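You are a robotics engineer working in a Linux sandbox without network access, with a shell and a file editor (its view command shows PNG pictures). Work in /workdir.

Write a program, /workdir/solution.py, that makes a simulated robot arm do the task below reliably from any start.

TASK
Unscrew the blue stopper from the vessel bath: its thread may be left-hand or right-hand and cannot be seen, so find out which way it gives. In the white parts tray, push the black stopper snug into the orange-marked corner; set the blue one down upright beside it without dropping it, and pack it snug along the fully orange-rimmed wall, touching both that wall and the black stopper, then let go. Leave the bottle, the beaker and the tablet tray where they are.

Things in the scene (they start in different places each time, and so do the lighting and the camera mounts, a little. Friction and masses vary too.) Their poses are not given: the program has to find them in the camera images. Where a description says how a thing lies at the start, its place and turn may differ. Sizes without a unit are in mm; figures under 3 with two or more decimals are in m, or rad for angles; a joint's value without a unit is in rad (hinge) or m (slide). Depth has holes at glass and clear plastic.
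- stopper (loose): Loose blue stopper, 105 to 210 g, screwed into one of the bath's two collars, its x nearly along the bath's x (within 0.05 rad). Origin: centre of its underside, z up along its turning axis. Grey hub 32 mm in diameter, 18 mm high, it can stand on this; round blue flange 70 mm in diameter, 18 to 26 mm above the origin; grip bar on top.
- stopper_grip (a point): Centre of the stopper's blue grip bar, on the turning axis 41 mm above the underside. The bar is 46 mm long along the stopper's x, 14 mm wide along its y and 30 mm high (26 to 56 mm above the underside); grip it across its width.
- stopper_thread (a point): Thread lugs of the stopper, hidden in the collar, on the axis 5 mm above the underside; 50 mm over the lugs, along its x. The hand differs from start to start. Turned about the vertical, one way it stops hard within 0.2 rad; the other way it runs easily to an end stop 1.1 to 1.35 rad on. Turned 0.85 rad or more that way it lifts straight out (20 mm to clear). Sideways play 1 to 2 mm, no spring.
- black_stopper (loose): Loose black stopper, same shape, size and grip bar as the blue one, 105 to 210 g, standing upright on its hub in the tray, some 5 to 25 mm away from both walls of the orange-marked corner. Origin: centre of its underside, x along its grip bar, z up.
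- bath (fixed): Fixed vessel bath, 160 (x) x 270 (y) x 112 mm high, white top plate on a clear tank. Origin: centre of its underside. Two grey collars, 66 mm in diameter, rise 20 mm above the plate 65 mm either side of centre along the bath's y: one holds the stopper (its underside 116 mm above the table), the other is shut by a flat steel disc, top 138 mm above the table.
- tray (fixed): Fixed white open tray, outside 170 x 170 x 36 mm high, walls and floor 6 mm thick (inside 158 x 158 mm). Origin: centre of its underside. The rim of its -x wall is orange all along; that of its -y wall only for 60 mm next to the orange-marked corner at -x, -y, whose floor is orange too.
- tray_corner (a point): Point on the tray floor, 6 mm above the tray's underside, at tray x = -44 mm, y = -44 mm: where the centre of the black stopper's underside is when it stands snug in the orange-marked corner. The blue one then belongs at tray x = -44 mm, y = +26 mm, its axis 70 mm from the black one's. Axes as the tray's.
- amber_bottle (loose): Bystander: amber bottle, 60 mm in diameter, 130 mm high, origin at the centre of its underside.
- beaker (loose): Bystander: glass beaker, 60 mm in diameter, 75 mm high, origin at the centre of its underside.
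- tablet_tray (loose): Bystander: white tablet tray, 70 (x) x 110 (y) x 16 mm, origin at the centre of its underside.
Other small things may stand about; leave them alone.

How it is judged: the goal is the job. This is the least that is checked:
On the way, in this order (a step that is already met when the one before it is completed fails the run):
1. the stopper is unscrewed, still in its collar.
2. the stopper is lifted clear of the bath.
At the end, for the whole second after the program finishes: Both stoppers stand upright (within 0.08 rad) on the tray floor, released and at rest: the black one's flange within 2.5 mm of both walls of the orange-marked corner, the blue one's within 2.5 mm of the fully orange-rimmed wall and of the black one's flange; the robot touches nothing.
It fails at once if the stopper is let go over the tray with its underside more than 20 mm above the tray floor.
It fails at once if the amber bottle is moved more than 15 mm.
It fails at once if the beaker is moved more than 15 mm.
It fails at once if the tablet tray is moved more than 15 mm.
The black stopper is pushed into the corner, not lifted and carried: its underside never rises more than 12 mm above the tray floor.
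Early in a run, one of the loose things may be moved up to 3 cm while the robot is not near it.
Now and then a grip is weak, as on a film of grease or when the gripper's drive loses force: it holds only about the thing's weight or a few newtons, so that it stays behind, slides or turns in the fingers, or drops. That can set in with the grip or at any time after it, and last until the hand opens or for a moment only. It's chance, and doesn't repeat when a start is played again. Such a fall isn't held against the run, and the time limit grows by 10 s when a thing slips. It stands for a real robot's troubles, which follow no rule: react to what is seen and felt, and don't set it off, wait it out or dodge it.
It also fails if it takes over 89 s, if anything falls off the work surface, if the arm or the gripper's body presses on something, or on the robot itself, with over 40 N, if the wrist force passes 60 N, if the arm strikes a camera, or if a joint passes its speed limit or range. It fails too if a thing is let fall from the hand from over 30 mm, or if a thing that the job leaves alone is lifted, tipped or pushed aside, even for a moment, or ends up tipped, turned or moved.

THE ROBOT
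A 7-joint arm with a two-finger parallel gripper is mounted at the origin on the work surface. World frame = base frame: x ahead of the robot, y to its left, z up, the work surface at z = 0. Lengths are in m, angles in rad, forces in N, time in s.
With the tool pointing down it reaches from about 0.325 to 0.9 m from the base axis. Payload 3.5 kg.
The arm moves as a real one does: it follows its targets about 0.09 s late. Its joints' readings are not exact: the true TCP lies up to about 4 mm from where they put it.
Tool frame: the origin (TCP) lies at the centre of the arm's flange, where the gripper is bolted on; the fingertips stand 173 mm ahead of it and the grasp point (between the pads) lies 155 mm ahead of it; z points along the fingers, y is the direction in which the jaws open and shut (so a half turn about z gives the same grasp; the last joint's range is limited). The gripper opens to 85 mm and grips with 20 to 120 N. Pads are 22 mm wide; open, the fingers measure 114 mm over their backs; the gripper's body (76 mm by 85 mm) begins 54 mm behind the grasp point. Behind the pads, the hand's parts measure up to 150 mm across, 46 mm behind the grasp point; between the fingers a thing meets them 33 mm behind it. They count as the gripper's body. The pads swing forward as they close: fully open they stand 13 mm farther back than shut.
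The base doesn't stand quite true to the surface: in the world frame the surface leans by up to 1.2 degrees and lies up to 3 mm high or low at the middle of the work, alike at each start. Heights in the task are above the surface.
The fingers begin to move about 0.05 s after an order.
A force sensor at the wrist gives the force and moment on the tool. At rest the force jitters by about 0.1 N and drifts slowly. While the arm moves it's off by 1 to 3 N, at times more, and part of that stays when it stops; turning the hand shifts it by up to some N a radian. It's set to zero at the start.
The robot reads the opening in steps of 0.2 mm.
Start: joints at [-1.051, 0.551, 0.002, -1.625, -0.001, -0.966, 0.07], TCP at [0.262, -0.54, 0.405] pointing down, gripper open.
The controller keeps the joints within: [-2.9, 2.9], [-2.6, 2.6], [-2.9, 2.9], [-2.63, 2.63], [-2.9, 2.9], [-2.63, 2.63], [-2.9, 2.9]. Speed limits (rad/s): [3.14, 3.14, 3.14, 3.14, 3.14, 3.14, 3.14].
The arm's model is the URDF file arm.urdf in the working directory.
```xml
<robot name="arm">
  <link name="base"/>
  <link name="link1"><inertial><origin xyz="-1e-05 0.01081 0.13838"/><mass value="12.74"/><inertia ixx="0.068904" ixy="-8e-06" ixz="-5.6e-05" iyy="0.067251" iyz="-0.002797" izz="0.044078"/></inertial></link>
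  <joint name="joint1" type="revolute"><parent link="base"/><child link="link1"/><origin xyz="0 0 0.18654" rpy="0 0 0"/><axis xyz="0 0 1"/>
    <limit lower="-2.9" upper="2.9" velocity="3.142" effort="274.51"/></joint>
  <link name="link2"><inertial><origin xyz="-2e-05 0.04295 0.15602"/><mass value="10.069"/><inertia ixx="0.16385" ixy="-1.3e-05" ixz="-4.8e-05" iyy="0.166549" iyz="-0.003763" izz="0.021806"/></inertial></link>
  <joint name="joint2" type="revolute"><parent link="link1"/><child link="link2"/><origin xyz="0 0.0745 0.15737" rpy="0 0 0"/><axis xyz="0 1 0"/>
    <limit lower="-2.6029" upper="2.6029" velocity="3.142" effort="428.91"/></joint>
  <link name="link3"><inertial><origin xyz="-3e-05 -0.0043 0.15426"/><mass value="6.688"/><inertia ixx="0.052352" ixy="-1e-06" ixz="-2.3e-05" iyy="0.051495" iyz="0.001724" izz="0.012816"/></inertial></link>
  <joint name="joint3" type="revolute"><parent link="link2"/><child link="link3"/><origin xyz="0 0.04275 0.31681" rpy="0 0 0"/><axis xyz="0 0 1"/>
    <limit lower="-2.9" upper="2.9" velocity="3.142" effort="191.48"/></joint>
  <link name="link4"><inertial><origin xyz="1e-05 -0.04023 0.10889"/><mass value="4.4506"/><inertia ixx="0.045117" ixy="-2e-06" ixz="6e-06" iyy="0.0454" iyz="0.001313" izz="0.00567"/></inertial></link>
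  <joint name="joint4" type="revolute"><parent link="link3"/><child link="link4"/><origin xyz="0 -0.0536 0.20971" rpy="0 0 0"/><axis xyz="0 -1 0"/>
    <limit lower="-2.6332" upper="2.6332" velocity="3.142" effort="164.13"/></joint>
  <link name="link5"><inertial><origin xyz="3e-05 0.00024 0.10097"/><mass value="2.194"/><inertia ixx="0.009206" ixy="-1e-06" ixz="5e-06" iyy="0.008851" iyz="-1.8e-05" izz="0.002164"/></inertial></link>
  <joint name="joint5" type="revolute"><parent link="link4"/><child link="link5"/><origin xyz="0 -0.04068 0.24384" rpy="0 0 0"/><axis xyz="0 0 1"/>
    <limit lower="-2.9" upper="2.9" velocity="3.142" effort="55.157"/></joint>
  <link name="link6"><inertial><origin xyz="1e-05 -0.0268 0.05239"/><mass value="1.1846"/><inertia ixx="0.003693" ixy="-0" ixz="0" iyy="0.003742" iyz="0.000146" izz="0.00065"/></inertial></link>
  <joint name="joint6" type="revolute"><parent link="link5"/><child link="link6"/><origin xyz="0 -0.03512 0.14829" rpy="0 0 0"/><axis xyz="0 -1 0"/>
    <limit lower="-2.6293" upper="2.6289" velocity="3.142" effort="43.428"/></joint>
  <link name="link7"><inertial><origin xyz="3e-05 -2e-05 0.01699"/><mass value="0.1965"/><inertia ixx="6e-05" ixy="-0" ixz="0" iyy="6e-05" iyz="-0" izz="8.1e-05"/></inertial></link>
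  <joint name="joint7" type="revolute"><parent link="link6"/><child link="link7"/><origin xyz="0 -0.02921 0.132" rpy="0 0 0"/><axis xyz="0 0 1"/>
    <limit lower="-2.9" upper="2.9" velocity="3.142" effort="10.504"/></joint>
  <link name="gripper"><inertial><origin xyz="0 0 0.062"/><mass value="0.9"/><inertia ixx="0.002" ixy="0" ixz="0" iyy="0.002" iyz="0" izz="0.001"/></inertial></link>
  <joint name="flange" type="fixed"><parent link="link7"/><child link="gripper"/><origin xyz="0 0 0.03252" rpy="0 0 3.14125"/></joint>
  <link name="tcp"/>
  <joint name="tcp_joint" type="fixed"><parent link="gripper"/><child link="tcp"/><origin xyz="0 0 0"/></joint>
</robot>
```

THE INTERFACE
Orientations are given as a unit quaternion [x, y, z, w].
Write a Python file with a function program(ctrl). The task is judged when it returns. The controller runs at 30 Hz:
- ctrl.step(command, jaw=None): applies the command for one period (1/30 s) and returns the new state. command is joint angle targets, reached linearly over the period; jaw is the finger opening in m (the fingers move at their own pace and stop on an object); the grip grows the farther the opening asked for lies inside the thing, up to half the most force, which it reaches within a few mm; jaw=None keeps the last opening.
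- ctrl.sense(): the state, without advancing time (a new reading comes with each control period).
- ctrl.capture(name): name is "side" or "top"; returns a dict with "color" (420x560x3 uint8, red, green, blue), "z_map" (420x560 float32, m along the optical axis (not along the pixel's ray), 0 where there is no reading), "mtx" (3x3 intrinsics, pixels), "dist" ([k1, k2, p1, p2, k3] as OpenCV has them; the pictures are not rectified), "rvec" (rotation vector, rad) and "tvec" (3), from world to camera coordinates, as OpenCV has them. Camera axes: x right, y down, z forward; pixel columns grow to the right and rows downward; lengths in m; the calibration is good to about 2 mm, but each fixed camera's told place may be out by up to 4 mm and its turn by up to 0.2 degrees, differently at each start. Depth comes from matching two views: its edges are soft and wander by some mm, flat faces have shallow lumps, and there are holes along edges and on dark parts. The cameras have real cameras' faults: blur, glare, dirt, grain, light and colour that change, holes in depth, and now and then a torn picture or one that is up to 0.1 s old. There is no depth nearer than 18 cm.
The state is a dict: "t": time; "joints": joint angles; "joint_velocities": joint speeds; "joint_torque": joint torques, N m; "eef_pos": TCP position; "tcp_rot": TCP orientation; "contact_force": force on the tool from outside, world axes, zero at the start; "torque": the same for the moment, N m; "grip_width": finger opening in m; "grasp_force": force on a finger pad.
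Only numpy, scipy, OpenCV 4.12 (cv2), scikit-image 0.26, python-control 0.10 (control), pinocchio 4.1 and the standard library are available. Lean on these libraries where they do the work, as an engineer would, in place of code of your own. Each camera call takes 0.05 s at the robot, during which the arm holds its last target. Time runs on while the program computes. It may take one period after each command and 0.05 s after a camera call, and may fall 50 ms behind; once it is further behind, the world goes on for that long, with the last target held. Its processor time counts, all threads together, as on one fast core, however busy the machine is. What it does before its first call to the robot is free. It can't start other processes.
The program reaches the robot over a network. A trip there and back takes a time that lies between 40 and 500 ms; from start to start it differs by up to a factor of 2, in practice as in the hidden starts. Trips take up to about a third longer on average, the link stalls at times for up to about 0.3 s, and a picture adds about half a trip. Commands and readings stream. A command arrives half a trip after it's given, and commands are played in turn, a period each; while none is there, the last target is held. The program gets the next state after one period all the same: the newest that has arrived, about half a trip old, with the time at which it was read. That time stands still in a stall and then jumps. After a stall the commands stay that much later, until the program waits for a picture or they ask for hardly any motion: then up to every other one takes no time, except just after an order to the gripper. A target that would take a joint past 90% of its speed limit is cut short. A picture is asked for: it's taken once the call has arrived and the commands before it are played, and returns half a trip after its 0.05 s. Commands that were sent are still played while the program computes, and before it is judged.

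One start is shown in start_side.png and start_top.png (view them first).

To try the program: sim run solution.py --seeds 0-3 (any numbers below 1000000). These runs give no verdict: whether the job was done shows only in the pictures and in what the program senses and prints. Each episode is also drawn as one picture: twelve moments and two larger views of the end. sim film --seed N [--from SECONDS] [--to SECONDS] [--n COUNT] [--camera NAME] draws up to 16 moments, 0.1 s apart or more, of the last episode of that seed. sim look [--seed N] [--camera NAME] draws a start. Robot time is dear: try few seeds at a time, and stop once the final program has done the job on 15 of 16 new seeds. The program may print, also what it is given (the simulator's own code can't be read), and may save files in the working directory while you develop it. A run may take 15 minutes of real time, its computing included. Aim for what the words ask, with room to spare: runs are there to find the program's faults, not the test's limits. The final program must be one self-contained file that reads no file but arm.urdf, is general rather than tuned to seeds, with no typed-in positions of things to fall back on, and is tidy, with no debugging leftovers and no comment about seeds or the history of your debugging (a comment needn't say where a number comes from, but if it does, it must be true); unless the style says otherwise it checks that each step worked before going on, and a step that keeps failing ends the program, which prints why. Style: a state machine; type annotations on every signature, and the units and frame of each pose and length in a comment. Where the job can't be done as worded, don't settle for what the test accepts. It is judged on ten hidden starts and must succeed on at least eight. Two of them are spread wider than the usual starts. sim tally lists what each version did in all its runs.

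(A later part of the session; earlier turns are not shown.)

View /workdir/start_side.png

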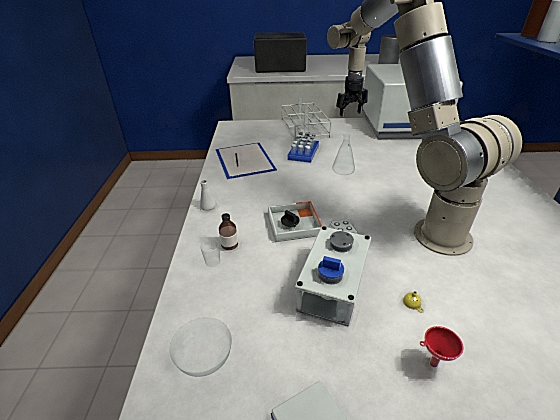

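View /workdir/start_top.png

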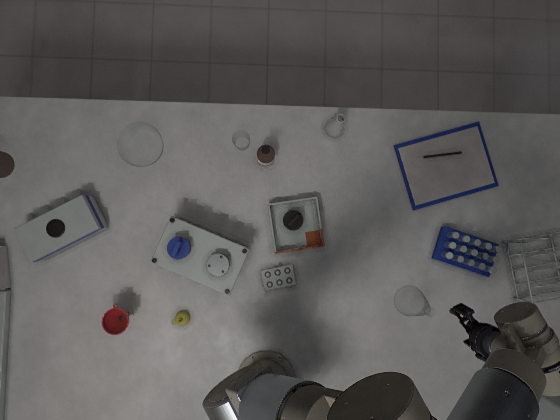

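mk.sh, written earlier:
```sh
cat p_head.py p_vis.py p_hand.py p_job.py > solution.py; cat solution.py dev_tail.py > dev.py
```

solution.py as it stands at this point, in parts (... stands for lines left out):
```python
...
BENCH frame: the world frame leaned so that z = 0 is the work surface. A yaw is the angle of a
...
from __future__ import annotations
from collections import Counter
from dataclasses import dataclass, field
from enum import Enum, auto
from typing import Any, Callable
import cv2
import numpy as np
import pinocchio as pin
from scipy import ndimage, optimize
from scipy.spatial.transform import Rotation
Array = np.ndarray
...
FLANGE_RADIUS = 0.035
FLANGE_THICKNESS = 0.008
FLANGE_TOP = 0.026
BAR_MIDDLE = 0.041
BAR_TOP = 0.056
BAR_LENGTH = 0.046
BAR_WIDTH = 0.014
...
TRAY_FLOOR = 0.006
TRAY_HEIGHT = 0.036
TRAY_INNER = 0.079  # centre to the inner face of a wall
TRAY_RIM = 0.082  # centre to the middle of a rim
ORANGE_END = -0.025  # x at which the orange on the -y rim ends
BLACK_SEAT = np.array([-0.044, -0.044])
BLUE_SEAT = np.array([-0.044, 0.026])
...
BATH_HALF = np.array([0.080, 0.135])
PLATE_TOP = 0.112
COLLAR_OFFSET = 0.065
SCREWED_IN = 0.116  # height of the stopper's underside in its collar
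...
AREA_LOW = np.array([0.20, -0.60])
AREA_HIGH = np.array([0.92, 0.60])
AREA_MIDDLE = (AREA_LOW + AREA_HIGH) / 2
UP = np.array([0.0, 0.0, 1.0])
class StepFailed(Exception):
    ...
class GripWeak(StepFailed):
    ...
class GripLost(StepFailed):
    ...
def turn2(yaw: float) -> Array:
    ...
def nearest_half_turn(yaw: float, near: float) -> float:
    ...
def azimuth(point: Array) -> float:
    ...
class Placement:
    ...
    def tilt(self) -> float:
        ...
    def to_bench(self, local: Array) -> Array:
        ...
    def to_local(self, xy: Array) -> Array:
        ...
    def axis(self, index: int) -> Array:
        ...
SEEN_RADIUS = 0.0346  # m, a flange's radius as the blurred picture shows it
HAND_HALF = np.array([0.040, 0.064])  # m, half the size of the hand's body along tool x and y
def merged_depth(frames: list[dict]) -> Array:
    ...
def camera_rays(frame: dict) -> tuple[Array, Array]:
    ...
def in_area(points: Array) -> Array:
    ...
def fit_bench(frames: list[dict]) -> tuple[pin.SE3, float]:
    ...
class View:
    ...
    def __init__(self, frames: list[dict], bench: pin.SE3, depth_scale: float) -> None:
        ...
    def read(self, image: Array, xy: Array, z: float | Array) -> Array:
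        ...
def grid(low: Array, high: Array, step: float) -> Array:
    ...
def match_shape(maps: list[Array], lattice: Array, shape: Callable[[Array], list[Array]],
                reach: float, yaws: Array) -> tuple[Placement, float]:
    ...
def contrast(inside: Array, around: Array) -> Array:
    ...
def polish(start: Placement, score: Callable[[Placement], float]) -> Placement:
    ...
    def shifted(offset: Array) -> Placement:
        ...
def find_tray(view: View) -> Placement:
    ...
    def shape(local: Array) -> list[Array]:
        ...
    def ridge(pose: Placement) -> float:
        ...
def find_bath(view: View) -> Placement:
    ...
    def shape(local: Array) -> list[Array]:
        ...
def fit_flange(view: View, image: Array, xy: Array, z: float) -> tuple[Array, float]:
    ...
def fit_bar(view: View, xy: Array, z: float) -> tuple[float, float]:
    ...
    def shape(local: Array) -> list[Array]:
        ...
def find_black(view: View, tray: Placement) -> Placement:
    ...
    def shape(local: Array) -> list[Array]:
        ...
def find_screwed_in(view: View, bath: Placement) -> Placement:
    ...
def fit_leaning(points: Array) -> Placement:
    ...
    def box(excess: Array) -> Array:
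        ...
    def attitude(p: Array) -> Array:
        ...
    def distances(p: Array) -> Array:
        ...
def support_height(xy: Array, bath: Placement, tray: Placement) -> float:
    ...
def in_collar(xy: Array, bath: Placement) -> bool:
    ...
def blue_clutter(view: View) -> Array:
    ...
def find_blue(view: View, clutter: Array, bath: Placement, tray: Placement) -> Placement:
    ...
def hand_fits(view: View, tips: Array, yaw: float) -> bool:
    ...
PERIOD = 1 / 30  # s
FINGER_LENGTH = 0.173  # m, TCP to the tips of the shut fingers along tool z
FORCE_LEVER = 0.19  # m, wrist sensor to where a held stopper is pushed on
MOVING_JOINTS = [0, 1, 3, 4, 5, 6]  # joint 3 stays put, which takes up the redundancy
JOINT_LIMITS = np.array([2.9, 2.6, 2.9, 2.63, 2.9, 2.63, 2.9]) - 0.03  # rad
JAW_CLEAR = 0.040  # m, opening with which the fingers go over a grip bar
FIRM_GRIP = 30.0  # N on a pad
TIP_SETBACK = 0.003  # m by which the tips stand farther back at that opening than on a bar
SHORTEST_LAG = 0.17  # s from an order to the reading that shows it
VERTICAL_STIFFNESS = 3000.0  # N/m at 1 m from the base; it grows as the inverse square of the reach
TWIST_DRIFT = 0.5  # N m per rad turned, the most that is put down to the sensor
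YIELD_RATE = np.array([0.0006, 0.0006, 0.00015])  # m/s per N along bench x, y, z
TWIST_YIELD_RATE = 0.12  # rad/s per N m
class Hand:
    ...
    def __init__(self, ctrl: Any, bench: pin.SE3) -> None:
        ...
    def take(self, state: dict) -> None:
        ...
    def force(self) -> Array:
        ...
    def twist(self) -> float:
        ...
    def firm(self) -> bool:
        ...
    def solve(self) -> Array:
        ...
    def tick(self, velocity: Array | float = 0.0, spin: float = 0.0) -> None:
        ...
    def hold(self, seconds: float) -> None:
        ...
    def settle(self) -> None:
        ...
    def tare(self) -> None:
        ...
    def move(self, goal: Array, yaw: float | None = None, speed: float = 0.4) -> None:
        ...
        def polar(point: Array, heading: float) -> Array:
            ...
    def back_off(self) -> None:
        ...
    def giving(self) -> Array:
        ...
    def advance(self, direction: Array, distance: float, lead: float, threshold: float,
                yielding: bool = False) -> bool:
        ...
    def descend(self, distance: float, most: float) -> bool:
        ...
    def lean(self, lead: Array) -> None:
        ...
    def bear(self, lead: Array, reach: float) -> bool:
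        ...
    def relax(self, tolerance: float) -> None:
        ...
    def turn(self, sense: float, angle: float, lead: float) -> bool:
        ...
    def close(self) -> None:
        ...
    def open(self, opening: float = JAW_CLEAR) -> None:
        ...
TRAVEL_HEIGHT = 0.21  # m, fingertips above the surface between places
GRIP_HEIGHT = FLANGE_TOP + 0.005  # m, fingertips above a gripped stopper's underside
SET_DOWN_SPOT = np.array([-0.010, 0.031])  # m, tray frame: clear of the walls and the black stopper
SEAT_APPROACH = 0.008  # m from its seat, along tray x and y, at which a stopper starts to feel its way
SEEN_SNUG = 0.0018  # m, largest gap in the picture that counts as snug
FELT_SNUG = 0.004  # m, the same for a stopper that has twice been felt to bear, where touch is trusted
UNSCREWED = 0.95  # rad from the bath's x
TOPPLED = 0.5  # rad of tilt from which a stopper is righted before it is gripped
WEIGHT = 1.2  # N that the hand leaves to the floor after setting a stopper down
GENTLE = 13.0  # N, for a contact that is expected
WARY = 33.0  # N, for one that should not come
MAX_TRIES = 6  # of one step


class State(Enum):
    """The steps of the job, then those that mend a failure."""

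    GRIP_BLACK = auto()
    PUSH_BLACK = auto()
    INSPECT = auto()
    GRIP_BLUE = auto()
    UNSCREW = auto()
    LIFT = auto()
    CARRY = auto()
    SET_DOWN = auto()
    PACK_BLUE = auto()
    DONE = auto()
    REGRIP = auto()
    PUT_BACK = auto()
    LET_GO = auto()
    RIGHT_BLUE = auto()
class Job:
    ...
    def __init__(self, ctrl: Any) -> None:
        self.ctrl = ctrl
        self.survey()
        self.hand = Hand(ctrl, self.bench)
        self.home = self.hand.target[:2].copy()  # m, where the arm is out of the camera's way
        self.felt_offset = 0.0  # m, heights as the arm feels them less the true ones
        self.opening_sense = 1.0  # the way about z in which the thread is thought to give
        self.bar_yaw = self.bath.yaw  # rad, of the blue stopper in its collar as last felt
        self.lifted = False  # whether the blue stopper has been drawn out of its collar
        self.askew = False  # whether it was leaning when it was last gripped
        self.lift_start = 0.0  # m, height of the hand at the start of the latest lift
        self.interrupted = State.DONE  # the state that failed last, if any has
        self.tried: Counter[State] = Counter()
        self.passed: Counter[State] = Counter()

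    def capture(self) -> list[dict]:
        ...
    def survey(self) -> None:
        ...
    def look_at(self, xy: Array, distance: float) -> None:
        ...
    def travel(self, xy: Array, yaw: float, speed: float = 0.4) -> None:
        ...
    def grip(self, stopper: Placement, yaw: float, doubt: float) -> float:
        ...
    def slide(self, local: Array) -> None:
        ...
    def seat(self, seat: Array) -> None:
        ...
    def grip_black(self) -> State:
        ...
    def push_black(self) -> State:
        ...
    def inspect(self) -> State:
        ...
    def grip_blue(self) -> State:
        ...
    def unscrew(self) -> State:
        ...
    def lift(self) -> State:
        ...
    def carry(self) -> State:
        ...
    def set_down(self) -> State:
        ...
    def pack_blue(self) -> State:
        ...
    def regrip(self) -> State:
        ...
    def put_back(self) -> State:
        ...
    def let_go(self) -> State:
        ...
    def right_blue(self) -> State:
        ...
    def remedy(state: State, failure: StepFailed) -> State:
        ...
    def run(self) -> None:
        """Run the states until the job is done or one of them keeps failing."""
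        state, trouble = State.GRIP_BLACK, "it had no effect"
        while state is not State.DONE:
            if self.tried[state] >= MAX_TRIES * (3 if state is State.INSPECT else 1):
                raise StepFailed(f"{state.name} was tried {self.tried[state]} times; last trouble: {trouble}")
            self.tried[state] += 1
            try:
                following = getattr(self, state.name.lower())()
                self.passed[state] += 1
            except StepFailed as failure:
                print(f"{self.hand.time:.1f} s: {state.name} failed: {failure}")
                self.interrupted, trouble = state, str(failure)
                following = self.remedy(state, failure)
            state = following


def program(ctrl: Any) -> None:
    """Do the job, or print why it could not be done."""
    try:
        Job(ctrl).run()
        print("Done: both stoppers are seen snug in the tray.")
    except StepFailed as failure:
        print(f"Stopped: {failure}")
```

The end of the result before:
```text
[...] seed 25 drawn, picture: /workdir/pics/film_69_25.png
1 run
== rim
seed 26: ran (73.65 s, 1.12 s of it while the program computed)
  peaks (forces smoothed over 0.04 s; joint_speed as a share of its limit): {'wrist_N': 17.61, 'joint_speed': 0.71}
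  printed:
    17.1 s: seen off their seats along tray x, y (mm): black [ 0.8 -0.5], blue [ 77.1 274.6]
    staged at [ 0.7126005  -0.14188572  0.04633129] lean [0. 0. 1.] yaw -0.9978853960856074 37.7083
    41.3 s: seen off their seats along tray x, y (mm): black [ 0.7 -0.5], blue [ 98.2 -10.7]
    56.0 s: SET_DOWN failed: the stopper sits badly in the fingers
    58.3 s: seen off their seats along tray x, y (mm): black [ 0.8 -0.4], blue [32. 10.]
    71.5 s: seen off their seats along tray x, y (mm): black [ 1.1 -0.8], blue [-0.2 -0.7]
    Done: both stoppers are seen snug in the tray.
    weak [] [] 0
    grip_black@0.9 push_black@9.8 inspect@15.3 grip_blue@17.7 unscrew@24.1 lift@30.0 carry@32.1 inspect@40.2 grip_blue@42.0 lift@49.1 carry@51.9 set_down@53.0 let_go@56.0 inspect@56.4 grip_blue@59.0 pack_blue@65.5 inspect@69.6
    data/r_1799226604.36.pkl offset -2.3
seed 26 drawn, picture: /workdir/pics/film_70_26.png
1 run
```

```bash
cd /workdir; python3 - <<'E'
s=open('p_job.py').read()
s=s.replace('MAX_TRIES = 6  # of one step','MAX_TRIES = 8  # of one state; twice as many for those that serve both stoppers')
s=s.replace('''            if self.tried[state] >= MAX_TRIES * (3 if state is State.INSPECT else 1):''','''            shared = state in (State.INSPECT, State.REGRIP, State.LET_GO)
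            if self.tried[state] >= MAX_TRIES * (2 if shared else 1):''')
s=s.replace('are seen snug in the tray','are packed in the tray')
s=s.replace("has been drawn out of its collar","may have left its collar")
open('p_job.py','w').write(s)
E
sh mk.sh; sed -n 330,700p solution.py; sim run solution.py --seeds 1000-1007
```

```text
    level = TRAY_FLOOR + FLANGE_TOP
    light = np.percentile(view.read(view.grey, lattice[inside], level), 80)
    dark = 1 - view.grey / light - np.maximum(view.blue, 0)
    maps = [view.read(dark, lattice, level) * inside,
            np.clip(view.read(view.height, lattice, level) / level, 0, 1) * inside * 0.5]
    rough, score = match_shape(maps, lattice, shape, 0.045, np.zeros(1))
    xy, _ = fit_flange(view, -np.log(view.brightest + 0.2), rough.xy, TRAY_FLOOR)
    yaw, bar = fit_bar(view, xy, TRAY_FLOOR)
    if score < 0.2 or bar < 0.005:
        raise StepFailed("the black stopper is not seen standing in the tray")
    return Placement(xy, yaw, TRAY_FLOOR)


def find_screwed_in(view: View, bath: Placement) -> Placement:
    """Find which of the bath's collars holds the blue stopper."""
    collars = bath.to_bench(np.array([[0.0, COLLAR_OFFSET], [0.0, -COLLAR_OFFSET]]))
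    patch = grid(np.full(2, -0.02), np.full(2, 0.02), 0.004)
    blueness = np.array([view.read(view.blue, xy + patch, SCREWED_IN + FLANGE_TOP).mean() for xy in collars])
    if np.ptp(blueness) < 0.06:
        raise StepFailed("the blue stopper is not seen in either collar")
    collar = collars[blueness.argmax()]
    xy, share = fit_flange(view, view.blue * (view.grey + 0.15), collar, SCREWED_IN)
    return Placement(xy if share > 0.6 and in_collar(xy, bath) else collar, bath.yaw, SCREWED_IN)


def fit_leaning(points: Array) -> Placement:
    """Fit the flange and bar of a stopper that may be leaning to (n, 3) bench points on them (m)."""
    def box(excess: Array) -> Array:
        return np.linalg.norm(np.maximum(excess, 0), axis=1) + np.minimum(excess.max(axis=1), 0)

    def attitude(p: Array) -> Array:
        return cv2.Rodrigues(np.array([p[3], p[4], 0.0]))[0] @ cv2.Rodrigues(p[5] * UP)[0]

    def distances(p: Array) -> Array:
        local = (points - p[:3]) @ attitude(p)  # from the middle of the flange's top
        flange = np.column_stack([np.hypot(local[:, 0], local[:, 1]) - FLANGE_RADIUS,
                                  np.abs(local[:, 2] + FLANGE_THICKNESS / 2) - FLANGE_THICKNESS / 2])
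        half_bar = np.array([BAR_LENGTH, BAR_WIDTH, BAR_TOP - FLANGE_TOP]) / 2
        return np.minimum(box(flange), box(np.abs(local - half_bar[2] * UP) - half_bar))

    middle = points.mean(axis=0) - 0.006 * UP
    starts = [np.append(middle, [0.5 * np.cos(side), 0.5 * np.sin(side), spin])
              for side in np.arange(4) * np.pi / 2 for spin in np.arange(3) * np.pi / 3]
    fits = [optimize.least_squares(distances, start, loss="soft_l1", f_scale=0.002, max_nfev=20, ftol=1e-3,
                                   x_scale=[0.002] * 3 + [0.1] * 3) for start in starts]
    best = min(fits, key=lambda fit: fit.cost)
    rotation = attitude(best.x)
    origin = best.x[:3] - FLANGE_TOP * rotation[:, 2]
    if rotation[2, 2] < np.cos(1.1):
        raise StepFailed("the blue stopper has fallen right over")
    return Placement(origin[:2], float(np.arctan2(rotation[1, 0], rotation[0, 0])), origin[2], rotation[:2, 2])


def support_height(xy: Array, bath: Placement, tray: Placement) -> float:
    """Return the height, m, at which a stopper at xy (m) would have its underside."""
    if in_collar(xy, bath):
        return SCREWED_IN
    if np.all(np.abs(bath.to_local(xy)) < BATH_HALF):
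        return PLATE_TOP
    return TRAY_FLOOR if np.all(np.abs(tray.to_local(xy)) < TRAY_INNER) else 0.0


def in_collar(xy: Array, bath: Placement) -> bool:
    """Tell whether xy (m) is on the axis of one of the bath's collars."""
    return bool(np.linalg.norm(np.abs(bath.to_local(xy)) - [0, COLLAR_OFFSET]) < 0.009)


def blue_clutter(view: View) -> Array:
    """Mask the pixels of other blue things, from a view in which the stopper is still on the bath."""
    blue = ndimage.binary_opening((view.blue > 0.15) & (view.height < 0.8 * PLATE_TOP))
    return ndimage.binary_dilation(blue, iterations=2) & (view.height < 0.8 * PLATE_TOP)


def find_blue(view: View, clutter: Array, bath: Placement, tray: Placement) -> Placement:
    """Find the blue stopper wherever it has come to rest; its lean is zero if it is plainly upright."""
    blue = np.clip(view.blue, 0, 0.4) * (~clutter & in_area(view.points) & (view.height < 0.22))
    density = cv2.GaussianBlur(blue.astype(np.float32), (0, 0), 5.0)
    peak = np.unravel_index(density.argmax(), density.shape)
    if density[peak] < 0.14:
        raise StepFailed("the blue stopper is not seen")
    near = np.linalg.norm(view.points - view.points[peak], axis=-1) < 0.07
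    points = view.points[ndimage.binary_erosion(near & (blue > 0.4 * density[peak]))]
    if len(points) < 120:
        raise StepFailed("too little of the blue stopper is seen")

    xy, seen_z = points[:, :2].mean(axis=0), np.median(points[:, 2]) - FLANGE_TOP - 0.003
    z = support_height(xy, bath, tray)
    if abs(seen_z - z) > 0.009:
        z = seen_z
    xy, share = fit_flange(view, view.blue * (view.grey + 0.15), xy, z)
    yaw, bar = fit_bar(view, xy, z)
    if share > 0.75 and bar > 0.007:
        return Placement(xy, yaw, z)
    return fit_leaning(points)


def hand_fits(view: View, tips: Array, yaw: float) -> bool:
    """Tell whether the hand's body is clear of tall things with its fingertips at tips (m) and yaw (rad)."""
    tall = view.points[(view.height > tips[2] + 0.05) & (view.height < 0.25)]
    local = Placement(tips[:2], yaw).to_local(tall[:, :2])
    return bool(np.all(np.abs(local) < HAND_HALF, axis=1).sum() < 10)


# ----------------------------------------------------------------------------- moving

PERIOD = 1 / 30  # s
FINGER_LENGTH = 0.173  # m, TCP to the tips of the shut fingers along tool z
FORCE_LEVER = 0.19  # m, wrist sensor to where a held stopper is pushed on
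MOVING_JOINTS = [0, 1, 3, 4, 5, 6]  # joint 3 stays put, which takes up the redundancy
JOINT_LIMITS = np.array([2.9, 2.6, 2.9, 2.63, 2.9, 2.63, 2.9]) - 0.03  # rad
JAW_CLEAR = 0.040  # m, opening with which the fingers go over a grip bar
FIRM_GRIP = 30.0  # N on a pad
TIP_SETBACK = 0.003  # m by which the tips stand farther back at that opening than on a bar
SHORTEST_LAG = 0.17  # s from an order to the reading that shows it
VERTICAL_STIFFNESS = 3000.0  # N/m at 1 m from the base; it grows as the inverse square of the reach
TWIST_DRIFT = 0.5  # N m per rad turned, the most that is put down to the sensor
YIELD_RATE = np.array([0.0006, 0.0006, 0.00015])  # m/s per N along bench x, y, z
TWIST_YIELD_RATE = 0.12  # rad/s per N m


class Hand:
    """Moves the gripper, pointing down, and reads what it feels.

    A position is that of the tips of the shut fingers, m, in the bench frame. The yaw is that of
    tool x, which runs along a gripped bar.
    """

    def __init__(self, ctrl: Any, bench: pin.SE3) -> None:
        self.ctrl = ctrl
        self.bench = bench
        self.model = pin.buildModelFromUrdf("arm.urdf")
        self.data = self.model.createData()
        self.tcp = self.model.getFrameId("tcp")
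        self.jaw = JAW_CLEAR  # m, ordered opening
        self.gripping = False  # whether a grip bar should be between the pads
        self.aloft = False  # whether the gripped stopper would fall if let go
        self.lowest = -np.inf  # m, height below which the hand does not give way
        self.zero = np.zeros(4)  # the load that counts as no contact
        self.loads: list[Array] = []  # the latest readings: force (N), then twist about z (N m)
        self.time = -1.0  # s, of the newest state
        state = ctrl.sense()
        self.joints = np.array(state["joints"], float)  # rad, as ordered
        self.take(state)
        self.target, self.target_yaw = self.position.copy(), self.yaw

    def take(self, state: dict) -> None:
        """Store a state from the controller."""
        self.fresh = state["t"] > self.time  # false while the link stalls
        self.time = state["t"]
        self.width = state["grip_width"]  # m
        self.pad_force = state["grasp_force"]  # N
        to_bench = self.bench.rotation.T
        tool = to_bench @ Rotation.from_quat(state["tcp_rot"]).as_matrix()
        self.position = self.bench.actInv(np.array(state["eef_pos"], float)) + FINGER_LENGTH * tool[:, 2]
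        yaw = np.arctan2(tool[1, 0], tool[0, 0])
        expected = state["joints"][0] - state["joints"][6]
        self.yaw = expected + (yaw - expected + np.pi) % (2 * np.pi) - np.pi
        # The sideways force is taken from the moment, which drifts far less as the hand turns.
        force, moment = to_bench @ state["contact_force"], to_bench @ state["torque"]
        load = np.array([-moment[1] / FORCE_LEVER, moment[0] / FORCE_LEVER, force[2], moment[2]])
        self.loads = self.loads[-5:] + [load]

    @property
    def force(self) -> Array:
        """The force on the hand since the last tare, N, bench frame."""
        return (np.mean(self.loads[-2:], axis=0) - self.zero)[:3]

    @property
    def twist(self) -> float:
        """The moment on the hand about bench z since the last tare, N m."""
        return self.loads[-1][3] - self.zero[3]

    @property
    def firm(self) -> bool:
        """Whether the pads press hard on something as wide as a grip bar."""
        return self.pad_force > FIRM_GRIP and abs(self.width - BAR_WIDTH) < 0.003

    def solve(self) -> Array:
        """Return the joint angles, rad, that put the hand at its target."""
        tool = Rotation.from_euler("xz", [np.pi, self.target_yaw]).as_matrix()
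        goal = self.bench * pin.SE3(tool, self.target - FINGER_LENGTH * tool[:, 2])
        joints = self.joints.copy()
        for _ in range(3):
            jacobian = pin.computeFrameJacobian(self.model, self.data, joints, self.tcp, pin.LOCAL)
            pin.framesForwardKinematics(self.model, self.data, joints)
            error = pin.log(self.data.oMf[self.tcp].actInv(goal)).vector
            joints[MOVING_JOINTS] += np.linalg.solve(jacobian[:, MOVING_JOINTS], error)
        return joints

    def tick(self, velocity: Array | float = 0.0, spin: float = 0.0) -> None:
        """Move the target at velocity (m/s) and spin (rad/s) for one period."""
        before = self.target, self.target_yaw
        self.target, self.target_yaw = self.target + velocity * PERIOD, self.target_yaw + spin * PERIOD
        joints = self.solve()
        if np.any(np.abs(joints) > JOINT_LIMITS) or np.abs(joints - self.joints).max() > 2.7 * PERIOD:
            self.target, self.target_yaw = before
            raise StepFailed("the arm cannot follow")
        self.joints = joints
        self.take(self.ctrl.step(joints, self.jaw))
        if self.gripping and self.width < BAR_WIDTH / 2:
            self.gripping = self.aloft = False
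            raise GripLost("the stopper slipped out of the fingers")
        if self.gripping and not self.aloft and not self.firm:
            raise GripWeak(f"the grip is weak ({self.pad_force:.0f} N, opening {self.width * 1000:.0f} mm)")

    def hold(self, seconds: float) -> None:
        """Stay put."""
        for _ in range(round(seconds / PERIOD)):
            self.tick()

    def settle(self) -> None:
        """Wait until the readings show that the hand has arrived."""
        for _ in range(30):
            self.tick()
            if np.linalg.norm(self.target - self.position) < 0.0006:
                break

    def tare(self) -> None:
        """Come to rest and count the present load as no contact."""
        self.settle()
        self.hold(0.25)
        self.zero = np.mean(self.loads, axis=0)

    def move(self, goal: Array, yaw: float | None = None, speed: float = 0.4) -> None:
        """Go through free space, in an arc about the base, to goal (m) and yaw (rad) at a mean speed (m/s)."""
        def polar(point: Array, heading: float) -> Array:
            return np.array([np.hypot(*point[:2]), azimuth(point), point[2], heading])

        start = polar(self.target, self.target_yaw)
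        way = polar(goal, self.target_yaw if yaw is None else yaw) - start
        length = np.linalg.norm(goal - self.target)
        swing = max(abs(way[1]), abs(way[1] - way[3]))  # rad, of the first or the last joint
        seconds = max(length / speed, 2.3 * np.sqrt(length), swing / 1.2, 0.25)
        unloaded = self.force
        for phase in np.linspace(0, 1, int(seconds / PERIOD) + 1)[1:]:
            radius, bearing, height, heading = start + way * phase**3 * (10 - 15 * phase + 6 * phase**2)
            point = np.array([radius * np.cos(bearing), radius * np.sin(bearing), height])
            self.tick((point - self.target) / PERIOD, (heading - self.target_yaw) / PERIOD)
            if np.linalg.norm(self.force - unloaded) > 25:
                self.back_off()
                raise StepFailed("the hand met something on its way")

    def back_off(self) -> None:
        """Take the target back to where the hand was last reported, which eases a contact."""
        for _ in range(10):
            way = self.position - self.target
            length = np.linalg.norm(way)
            if length < 0.0005:
                break
            self.tick(way * min(1.0, 0.012 / length) / PERIOD)

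    def giving(self) -> Array:
        """Return the velocity, m/s, with which the hand gives way to the force on it."""
        velocity = np.clip(YIELD_RATE * self.force, -0.012, 0.012) * self.fresh
        if self.target[2] <= self.lowest:
            velocity[2] = max(velocity[2], 0.0)
        return velocity

    def advance(self, direction: Array, distance: float, lead: float, threshold: float,
                yielding: bool = False) -> bool:
        """Feel along a unit direction for distance (m); return whether threshold (N) was met.

        The target runs at most lead (m) ahead of the reported position, which sets the speed and
        bounds the force however late the link is. A yielding hand gives way across the direction.
        """
        end = self.target @ direction + distance
        deadline = self.time + 2.0 + 0.7 * distance / lead
        while self.position @ direction < end - 0.0007:
            if -self.force @ direction > threshold:
                return True
            if self.time > deadline:
                raise StepFailed("the hand makes no headway")
            room = min(end, self.position @ direction + lead) - self.target @ direction
            velocity = direction * np.clip(room / PERIOD, 0, lead / SHORTEST_LAG)
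            if yielding:
                across = self.giving()
                velocity = velocity + across - direction * (across @ direction)
            self.tick(velocity)
        return False

    def descend(self, distance: float, most: float) -> bool:
        """Feel down for distance (m), so slowly that a contact stays near most (N); return whether one came."""
        stiffness = VERTICAL_STIFFNESS / (self.target[:2] @ self.target[:2])
        return self.advance(-UP, distance, float(np.clip(most / stiffness, 0.001, 0.004)), 3.0)

    def lean(self, lead: Array) -> None:
        """Keep the target lead (m, level) ahead of the reported position for one period.

        The arm then acts as a spring: it creeps on while it is free and pushes steadily when it is not.
        """
        velocity = (self.position + lead - self.target) / PERIOD
        velocity[2] = 0.0
        velocity *= min(1.0, 0.018 / (np.linalg.norm(velocity) + 1e-9))
        self.tick(velocity + self.giving()[2] * UP)

    def bear(self, lead: Array, reach: float) -> bool:
        """Lean by lead (m) until the hand stands still against something; give up after reach (m)."""
        start, deadline = self.position, self.time + 5.0
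        direction = lead / np.linalg.norm(lead)
        track: list[Array] = []
        while np.linalg.norm(self.position - start) < reach and self.time < deadline:
            self.lean(lead)
            if self.fresh:
                track = track + [self.position] if -self.force @ direction > 3.5 else []
            if len(track) >= 9 and (track[-1] - track[-7]) @ direction < 0.0002:
                return True
        return False

    def relax(self, tolerance: float) -> None:
        """Give way in all directions until the force is under tolerance (N), for 2 s at most."""
        calm = 0
        for _ in range(round(2.0 / PERIOD)):
            self.tick(self.giving(), TWIST_YIELD_RATE * self.twist * self.fresh)
            calm = calm + self.fresh if np.abs(self.force).max() < tolerance and abs(self.twist) < 0.2 else 0
            if calm >= 4:
                break

    def turn(self, sense: float, angle: float, lead: float) -> bool:
        """Turn about z (sense +1 or -1) by angle (rad), giving way sideways; return whether a stop was met.

        The target runs at most lead (rad) ahead of the reported yaw.
        """
        end = sense * self.target_yaw + angle
        deadline = self.time + 2.0 + 0.7 * angle / lead
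        while sense * self.target_yaw < end - 1e-6:
            if -sense * self.twist > 0.35:
                return True
            if self.time > deadline:
                raise StepFailed("the hand makes no headway in turning")
            room = min(end, sense * self.yaw + lead) - sense * self.target_yaw
            before = self.yaw
            self.tick(self.giving(), sense * np.clip(room / PERIOD, 0, lead / SHORTEST_LAG))
            drift = TWIST_DRIFT * abs(self.yaw - before)
            self.zero[3] += np.clip(self.twist, -drift, drift)
        return False

    def close(self) -> None:
        """Close the fingers on a grip bar, letting it centre the hand."""
        for opening in np.arange(self.jaw, BAR_WIDTH - 0.006, -0.002):
            self.jaw = opening
            self.tick(self.giving())
        self.jaw = 0.0
        for _ in range(round(0.7 / PERIOD)):
            self.tick(self.giving())
            if self.firm:
                break
        self.relax(3.0)
        if not BAR_WIDTH / 2 < self.width < 1.5 * BAR_WIDTH:
            raise StepFailed(f"the grip bar is not between the pads (opening {self.width * 1000:.0f} mm)")
        self.gripping = True

    def open(self, opening: float = JAW_CLEAR) -> None:
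        """Hold nothing, and wait until the fingers stand at opening (m)."""
        self.gripping = self.aloft = False
        self.lowest = -np.inf
        self.jaw = opening
        for _ in range(round(1.5 / PERIOD)):
            self.tick()
            if abs(self.width - opening) < 0.003:
                break


# ----------------------------------------------------------------------------- the job

TRAVEL_HEIGHT = 0.21  # m, fingertips above the surface between places
GRIP_HEIGHT = FLANGE_TOP + 0.005  # m, fingertips above a gripped stopper's underside
SET_DOWN_SPOT = np.array([-0.010, 0.031])  # m, tray frame: clear of the walls and the black stopper
SEAT_APPROACH = 0.008  # m from its seat, along tray x and y, at which a stopper starts to feel its way
SEEN_SNUG = 0.0018  # m, largest gap in the picture that counts as snug
FELT_SNUG = 0.004  # m, the same for a stopper that has twice been felt to bear, where touch is trusted
UNSCREWED = 0.95  # rad from the bath's x
seed 1000: ran (45.99 s, 0.65 s of it while the program computed)
  peaks (forces smoothed over 0.04 s; joint_speed as a share of its limit): {'wrist_N': 13.89, 'joint_speed': 0.71}
  printed:
    16.2 s: seen off their seats along tray x, y (mm): black [-1.2  0. ], blue [-97.2 450. ]
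    44.1 s: seen off their seats along tray x, y (mm): black [-1.  -0.3], blue [-0.4  0.2]
    Done: both stoppers are packed in the tray.
seed 1001: ran (45.39 s, 0.67 s of it while the program computed)
  peaks (forces smoothed over 0.04 s; joint_speed as a share of its limit): {'wrist_N': 13.49, 'joint_speed': 0.67}
  printed:
    16.7 s: seen off their seats along tray x, y (mm): black [-0.1 -0.2], blue [ 70.6 289.8]
    43.3 s: seen off their seats along tray x, y (mm): black [-0.6  1.2], blue [-0.5 -0.5]
    Done: both stoppers are packed in the tray.
seed 1002: ran (42.93 s, 0.61 s of it while the program computed)
  peaks (forces smoothed over 0.04 s; joint_speed as a share of its limit): {'wrist_N': 13.45, 'joint_speed': 0.61}
  printed:
    15.7 s: seen off their seats along tray x, y (mm): black [-1.  -0.2], blue [-83.4 321.4]
    41.0 s: seen off their seats along tray x, y (mm): black [-1.  -0.4], blue [-0.3  0.2]
    Done: both stoppers are packed in the tray.
seed 1003: ran (43.71 s, 0.5 s of it while the program computed)
  peaks (forces smoothed over 0.04 s; joint_speed as a share of its limit): {'wrist_N': 12.43, 'joint_speed': 0.7}
  printed:
    15.9 s: seen off their seats along tray x, y (mm): black [-0.4  0.2], blue [  6.1 332.2]
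    41.9 s: seen off their seats along tray x, y (mm): black [-0.3  0.1], blue [-0.7  0.8]
    Done: both stoppers are packed in the tray.
seed 1004: ran (44.23 s, 0.67 s of it while the program computed)
  peaks (forces smoothed over 0.04 s; joint_speed as a share of its limit): {'wrist_N': 15.26, 'joint_speed': 0.4}
  printed:
    16.0 s: seen off their seats along tray x, y (mm): black [-0.8  0.3], blue [-130.6  475.1]
    42.4 s: seen off their seats along tray x, y (mm): black [-0.8  0.1], blue [-0.7  0.6]
    Done: both stoppers are packed in the tray.
seed 1005: ran (49.12 s, 0.62 s of it while the program computed)
  peaks (forces smoothed over 0.04 s; joint_speed as a share of its limit): {'wrist_N': 15.19, 'joint_speed': 0.69}
  printed:
    18.3 s: seen off their seats along tray x, y (mm): black [-0.2 -0.5], blue [-16.2 215.8]
    47.2 s: seen off their seats along tray x, y (mm): black [-0.2 -0.5], blue [-0.1  0.5]
    Done: both stoppers are packed in the tray.
seed 1006: ran (43.77 s, 0.67 s of it while the program computed)
  peaks (forces smoothed over 0.04 s; joint_speed as a share of its limit): {'wrist_N': 11.22, 'joint_speed': 0.7}
  printed:
    14.9 s: seen off their seats along tray x, y (mm): black [ 0.3 -0.2], blue [-140.7  329.9]
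    41.9 s: seen off their seats along tray x, y (mm): black [ 0.5 -0.5], blue [-0.8  0.5]
    Done: both stoppers are packed in the tray.
seed 1007: ran (48.71 s, 0.57 s of it while the program computed)
  peaks (forces smoothed over 0.04 s; joint_speed as a share of its limit): {'wrist_N': 13.94, 'joint_speed': 0.55}
  printed:
    9.8 s: PUSH_BLACK failed: the grip is weak (29 N, opening 14 mm)
    13.1 s: PUSH_BLACK failed: the grip is weak (14 N, opening 14 mm)
    21.0 s: seen off their seats along tray x, y (mm): black [-0.8 -0.2], blue [ 61.5 387.5]
    46.8 s: seen off their seats along tray x, y (mm): black [-0.7 -0.7], blue [-0.2  0.8]
    Done: both stoppers are packed in the tray.
seed 1000 drawn, picture: /workdir/pics/film_78_1000.png
seed 1001 drawn, picture: /workdir/pics/film_78_1001.png
seed 1002 drawn, picture: /workdir/pics/film_78_1002.png
seed 1003 drawn, picture: /workdir/pics/film_78_1003.png
seed 1004 drawn, picture: /workdir/pics/film_78_1004.png
seed 1005 drawn, picture: /workdir/pics/film_78_1005.png
seed 1006 drawn, picture: /workdir/pics/film_78_1006.png
seed 1007 drawn, picture: /workdir/pics/film_78_1007.png
8 run
```

```bash
cd /workdir; sim run solution.py --seeds 1008-1015 | grep -v drawn; sim tally; python3 - <<'E'
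import cv2,glob,numpy as np
ims=[]
for s in range(1000,1016):
    im=cv2.imread(glob.glob(f'pics/film_*_{s}.png')[0])[675+110:675+340,130:470]
    im=cv2.resize(np.clip(im*(230/np.percentile(im,97)),0,255).astype(np.uint8),None,fx=1.45,fy=1.45,interpolation=cv2.INTER_CUBIC);cv2.putText(im,str(s),(5,20),0,.7,(0,0,255),2);ims.append(im)
cv2.imwrite('pics/ends.png',np.vstack([np.hstack(ims[i:i+4]) for i in range(0,16,4)]))
E
```

View /workdir/pics/ends.png

```text
seed 1008: ran (44.52 s, 0.67 s of it while the program computed)
  peaks (forces smoothed over 0.04 s; joint_speed as a share of its limit): {'wrist_N': 12.9, 'joint_speed': 0.44}
  printed:
    16.8 s: seen off their seats along tray x, y (mm): black [-0.5 -0.9], blue [-141.9  497.1]
    42.7 s: seen off their seats along tray x, y (mm): black [-0.4 -1.2], blue [-0.4 -0.1]
    Done: both stoppers are packed in the tray.
seed 1009: ran (45.66 s, 0.77 s of it while the program computed)
  peaks (forces smoothed over 0.04 s; joint_speed as a share of its limit): {'wrist_N': 14.11, 'joint_speed': 0.56}
  printed:
    15.3 s: seen off their seats along tray x, y (mm): black [-1.2  0.5], blue [-121.8  478.9]
    43.6 s: seen off their seats along tray x, y (mm): black [-1.1  0.4], blue [-0.3  1.2]
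    Done: both stoppers are packed in the tray.
seed 1010: ran (43.08 s, 0.74 s of it while the program computed)
  peaks (forces smoothed over 0.04 s; joint_speed as a share of its limit): {'wrist_N': 14.4, 'joint_speed': 0.51}
  printed:
    15.9 s: seen off their seats along tray x, y (mm): black [-0.6 -0.4], blue [ 23.6 304.4]
    41.1 s: seen off their seats along tray x, y (mm): black [-0.7 -0.9], blue [-0.4 -0.4]
    Done: both stoppers are packed in the tray.
seed 1011: ran (42.74 s, 0.88 s of it while the program computed)
  peaks (forces smoothed over 0.04 s; joint_speed as a share of its limit): {'wrist_N': 14.36, 'joint_speed': 0.36}
  printed:
    16.7 s: seen off their seats along tray x, y (mm): black [-1.1  0.6], blue [119.6 459.3]
    40.9 s: seen off their seats along tray x, y (mm): black [-0.8  0.5], blue [-0.6 -0.8]
    Done: both stoppers are packed in the tray.
seed 1012: ran (42.81 s, 0.68 s of it while the program computed)
  peaks (forces smoothed over 0.04 s; joint_speed as a share of its limit): {'wrist_N': 14.63, 'joint_speed': 0.59}
  printed:
    15.6 s: seen off their seats along tray x, y (mm): black [-1.  -2.3], blue [241.8 413.1]
    40.9 s: seen off their seats along tray x, y (mm): black [-0.7 -4.3], blue [-0.5  0.3]
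    Done: both stoppers are packed in the tray.
seed 1013: ran (42.45 s, 0.6 s of it while the program computed)
  peaks (forces smoothed over 0.04 s; joint_speed as a share of its limit): {'wrist_N': 14.47, 'joint_speed': 0.33}
  printed:
    17.1 s: seen off their seats along tray x, y (mm): black [0.1 0.1], blue [116.8 198. ]
    40.6 s: seen off their seats along tray x, y (mm): black [0.2 0.1], blue [0.3 0.2]
    Done: both stoppers are packed in the tray.
seed 1014: ran (45.56 s, 0.59 s of it while the program computed)
  peaks (forces smoothed over 0.04 s; joint_speed as a share of its limit): {'wrist_N': 14.1, 'joint_speed': 0.51}
  printed:
    16.1 s: seen off their seats along tray x, y (mm): black [-0.2 -0.4], blue [225.5 470.8]
    43.5 s: seen off their seats along tray x, y (mm): black [-0.3 -0.5], blue [ 0.2 -0.5]
    Done: both stoppers are packed in the tray.
seed 1015: ran (47.19 s, 0.62 s of it while the program computed)
  peaks (forces smoothed over 0.04 s; joint_speed as a share of its limit): {'wrist_N': 13.99, 'joint_speed': 0.28}
  printed:
    17.0 s: seen off their seats along tray x, y (mm): black [-1.1 -0.4], blue [ 51.9 227.6]
    45.1 s: seen off their seats along tray x, y (mm): black [-1.  -0.3], blue [-0.6 -0.1]
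    Done: both stoppers are packed in the tray.
8 run
versions 1-3: 18 runs
version 4, dev.py: 4 runs, on seeds 4-7; peak wrist force 22 N, highest fall 0 mm, largest shift of a thing to be left alone 0 mm
version 5, dev.py: 8 runs, on seeds 8-15; peak wrist force 15 N, highest fall 0 mm, largest shift of a thing to be left alone 0 mm
version 6, cap.py: 32 runs, on seeds 100-131; peak wrist force 0 N, highest fall 0 mm, largest shift of a thing to be left alone 0 mm
version 7, st_20.py: 1 runs, on seeds 20; peak wrist force 22 N, highest fall 0 mm, largest shift of a thing to be left alone 0 mm
version 8, st_21.py: 1 runs, on seeds 21; peak wrist force 14 N, highest fall 0 mm, largest shift of a thing to be left alone 0 mm
version 9, st_21.py: 1 runs, on seeds 21; peak wrist force 14 N, highest fall 0 mm, largest shift of a thing to be left alone 0 mm
version 10, st_22.py: 1 runs, on seeds 22; peak wrist force 25 N, highest fall 0 mm, largest shift of a thing to be left alone 0 mm
version 11, st_23.py: 1 runs, on seeds 23; peak wrist force 14 N, highest fall 2 mm, largest shift of a thing to be left alone 0 mm
version 12, st_24.py: 1 runs, on seeds 24; peak wrist force 27 N, highest fall 0 mm, largest shift of a thing to be left alone 0 mm
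version 13, st_25.py: 1 runs, on seeds 25; peak wrist force 14 N, highest fall 0 mm, largest shift of a thing to be left alone 0 mm
version 14, st_26.py: 1 runs, on seeds 26; peak wrist force 18 N, highest fall 0 mm, largest shift of a thing to be left alone 0 mm
version 15, solution.py as it stands: 16 runs, on seeds 1000-1015; peak wrist force 15 N, highest fall 0 mm, largest shift of a thing to be left alone 0 mm
```

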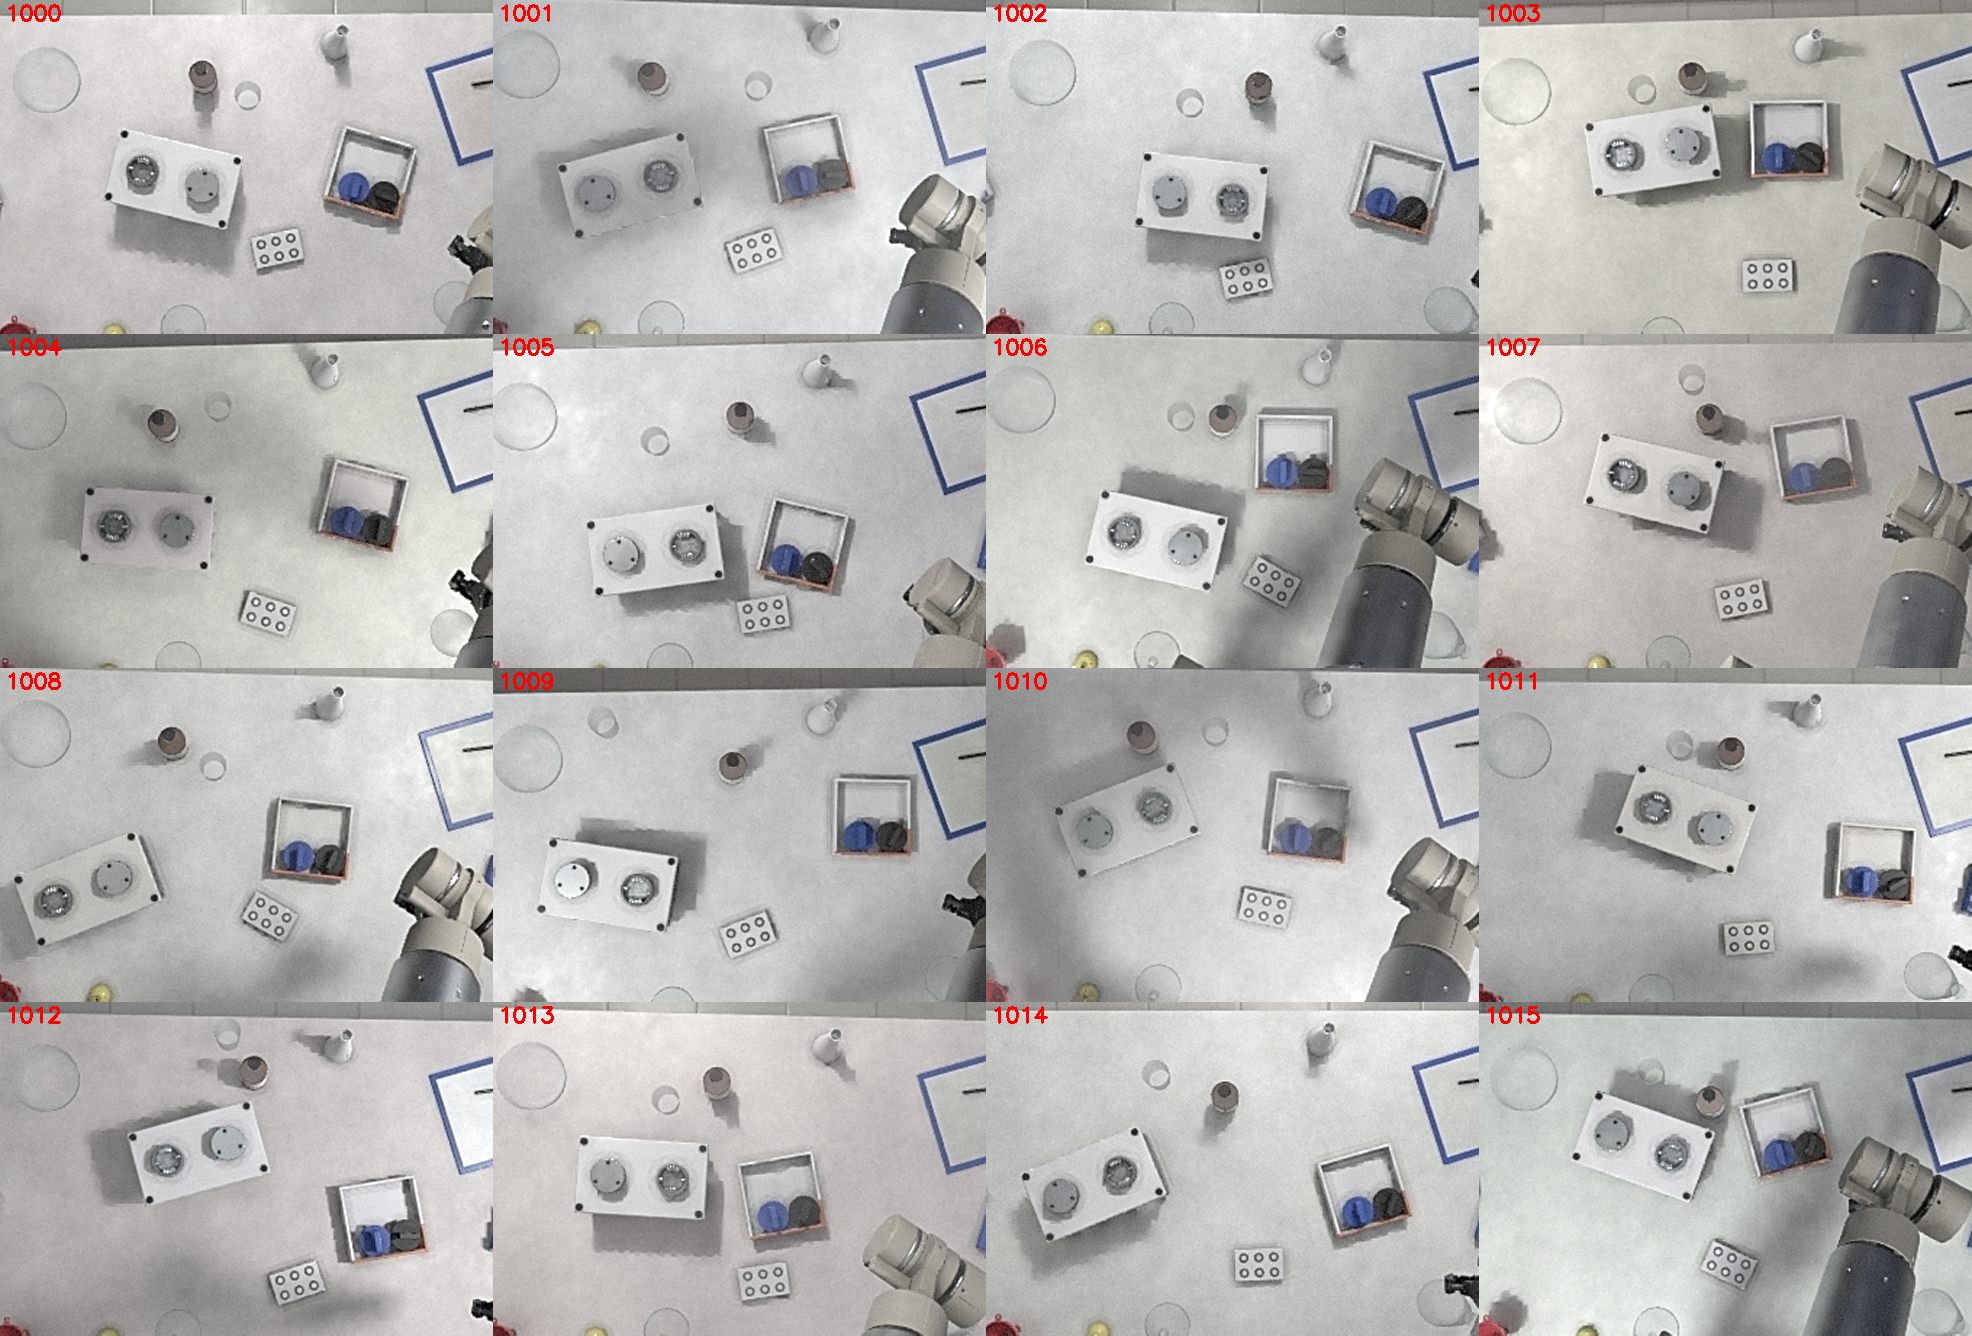

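```bash
cd /workdir; mkdir -p dev; mv data old cap.py dev.py dev_tail.py e_body.py exp.py p_*.py pl.py stage.py t?.py v.py v2.py *.sh dev/; ls; grep -nE "DBG|seed|pickle" solution.py; sim tally | tail -1
```

```text
arm.urdf
dev
pics
solution.py
start_side.png
start_top.png
version 15, solution.py as it stands: 16 runs, on seeds 1000-1015; peak wrist force 15 N, highest fall 0 mm, largest shift of a thing to be left alone 0 mm
```

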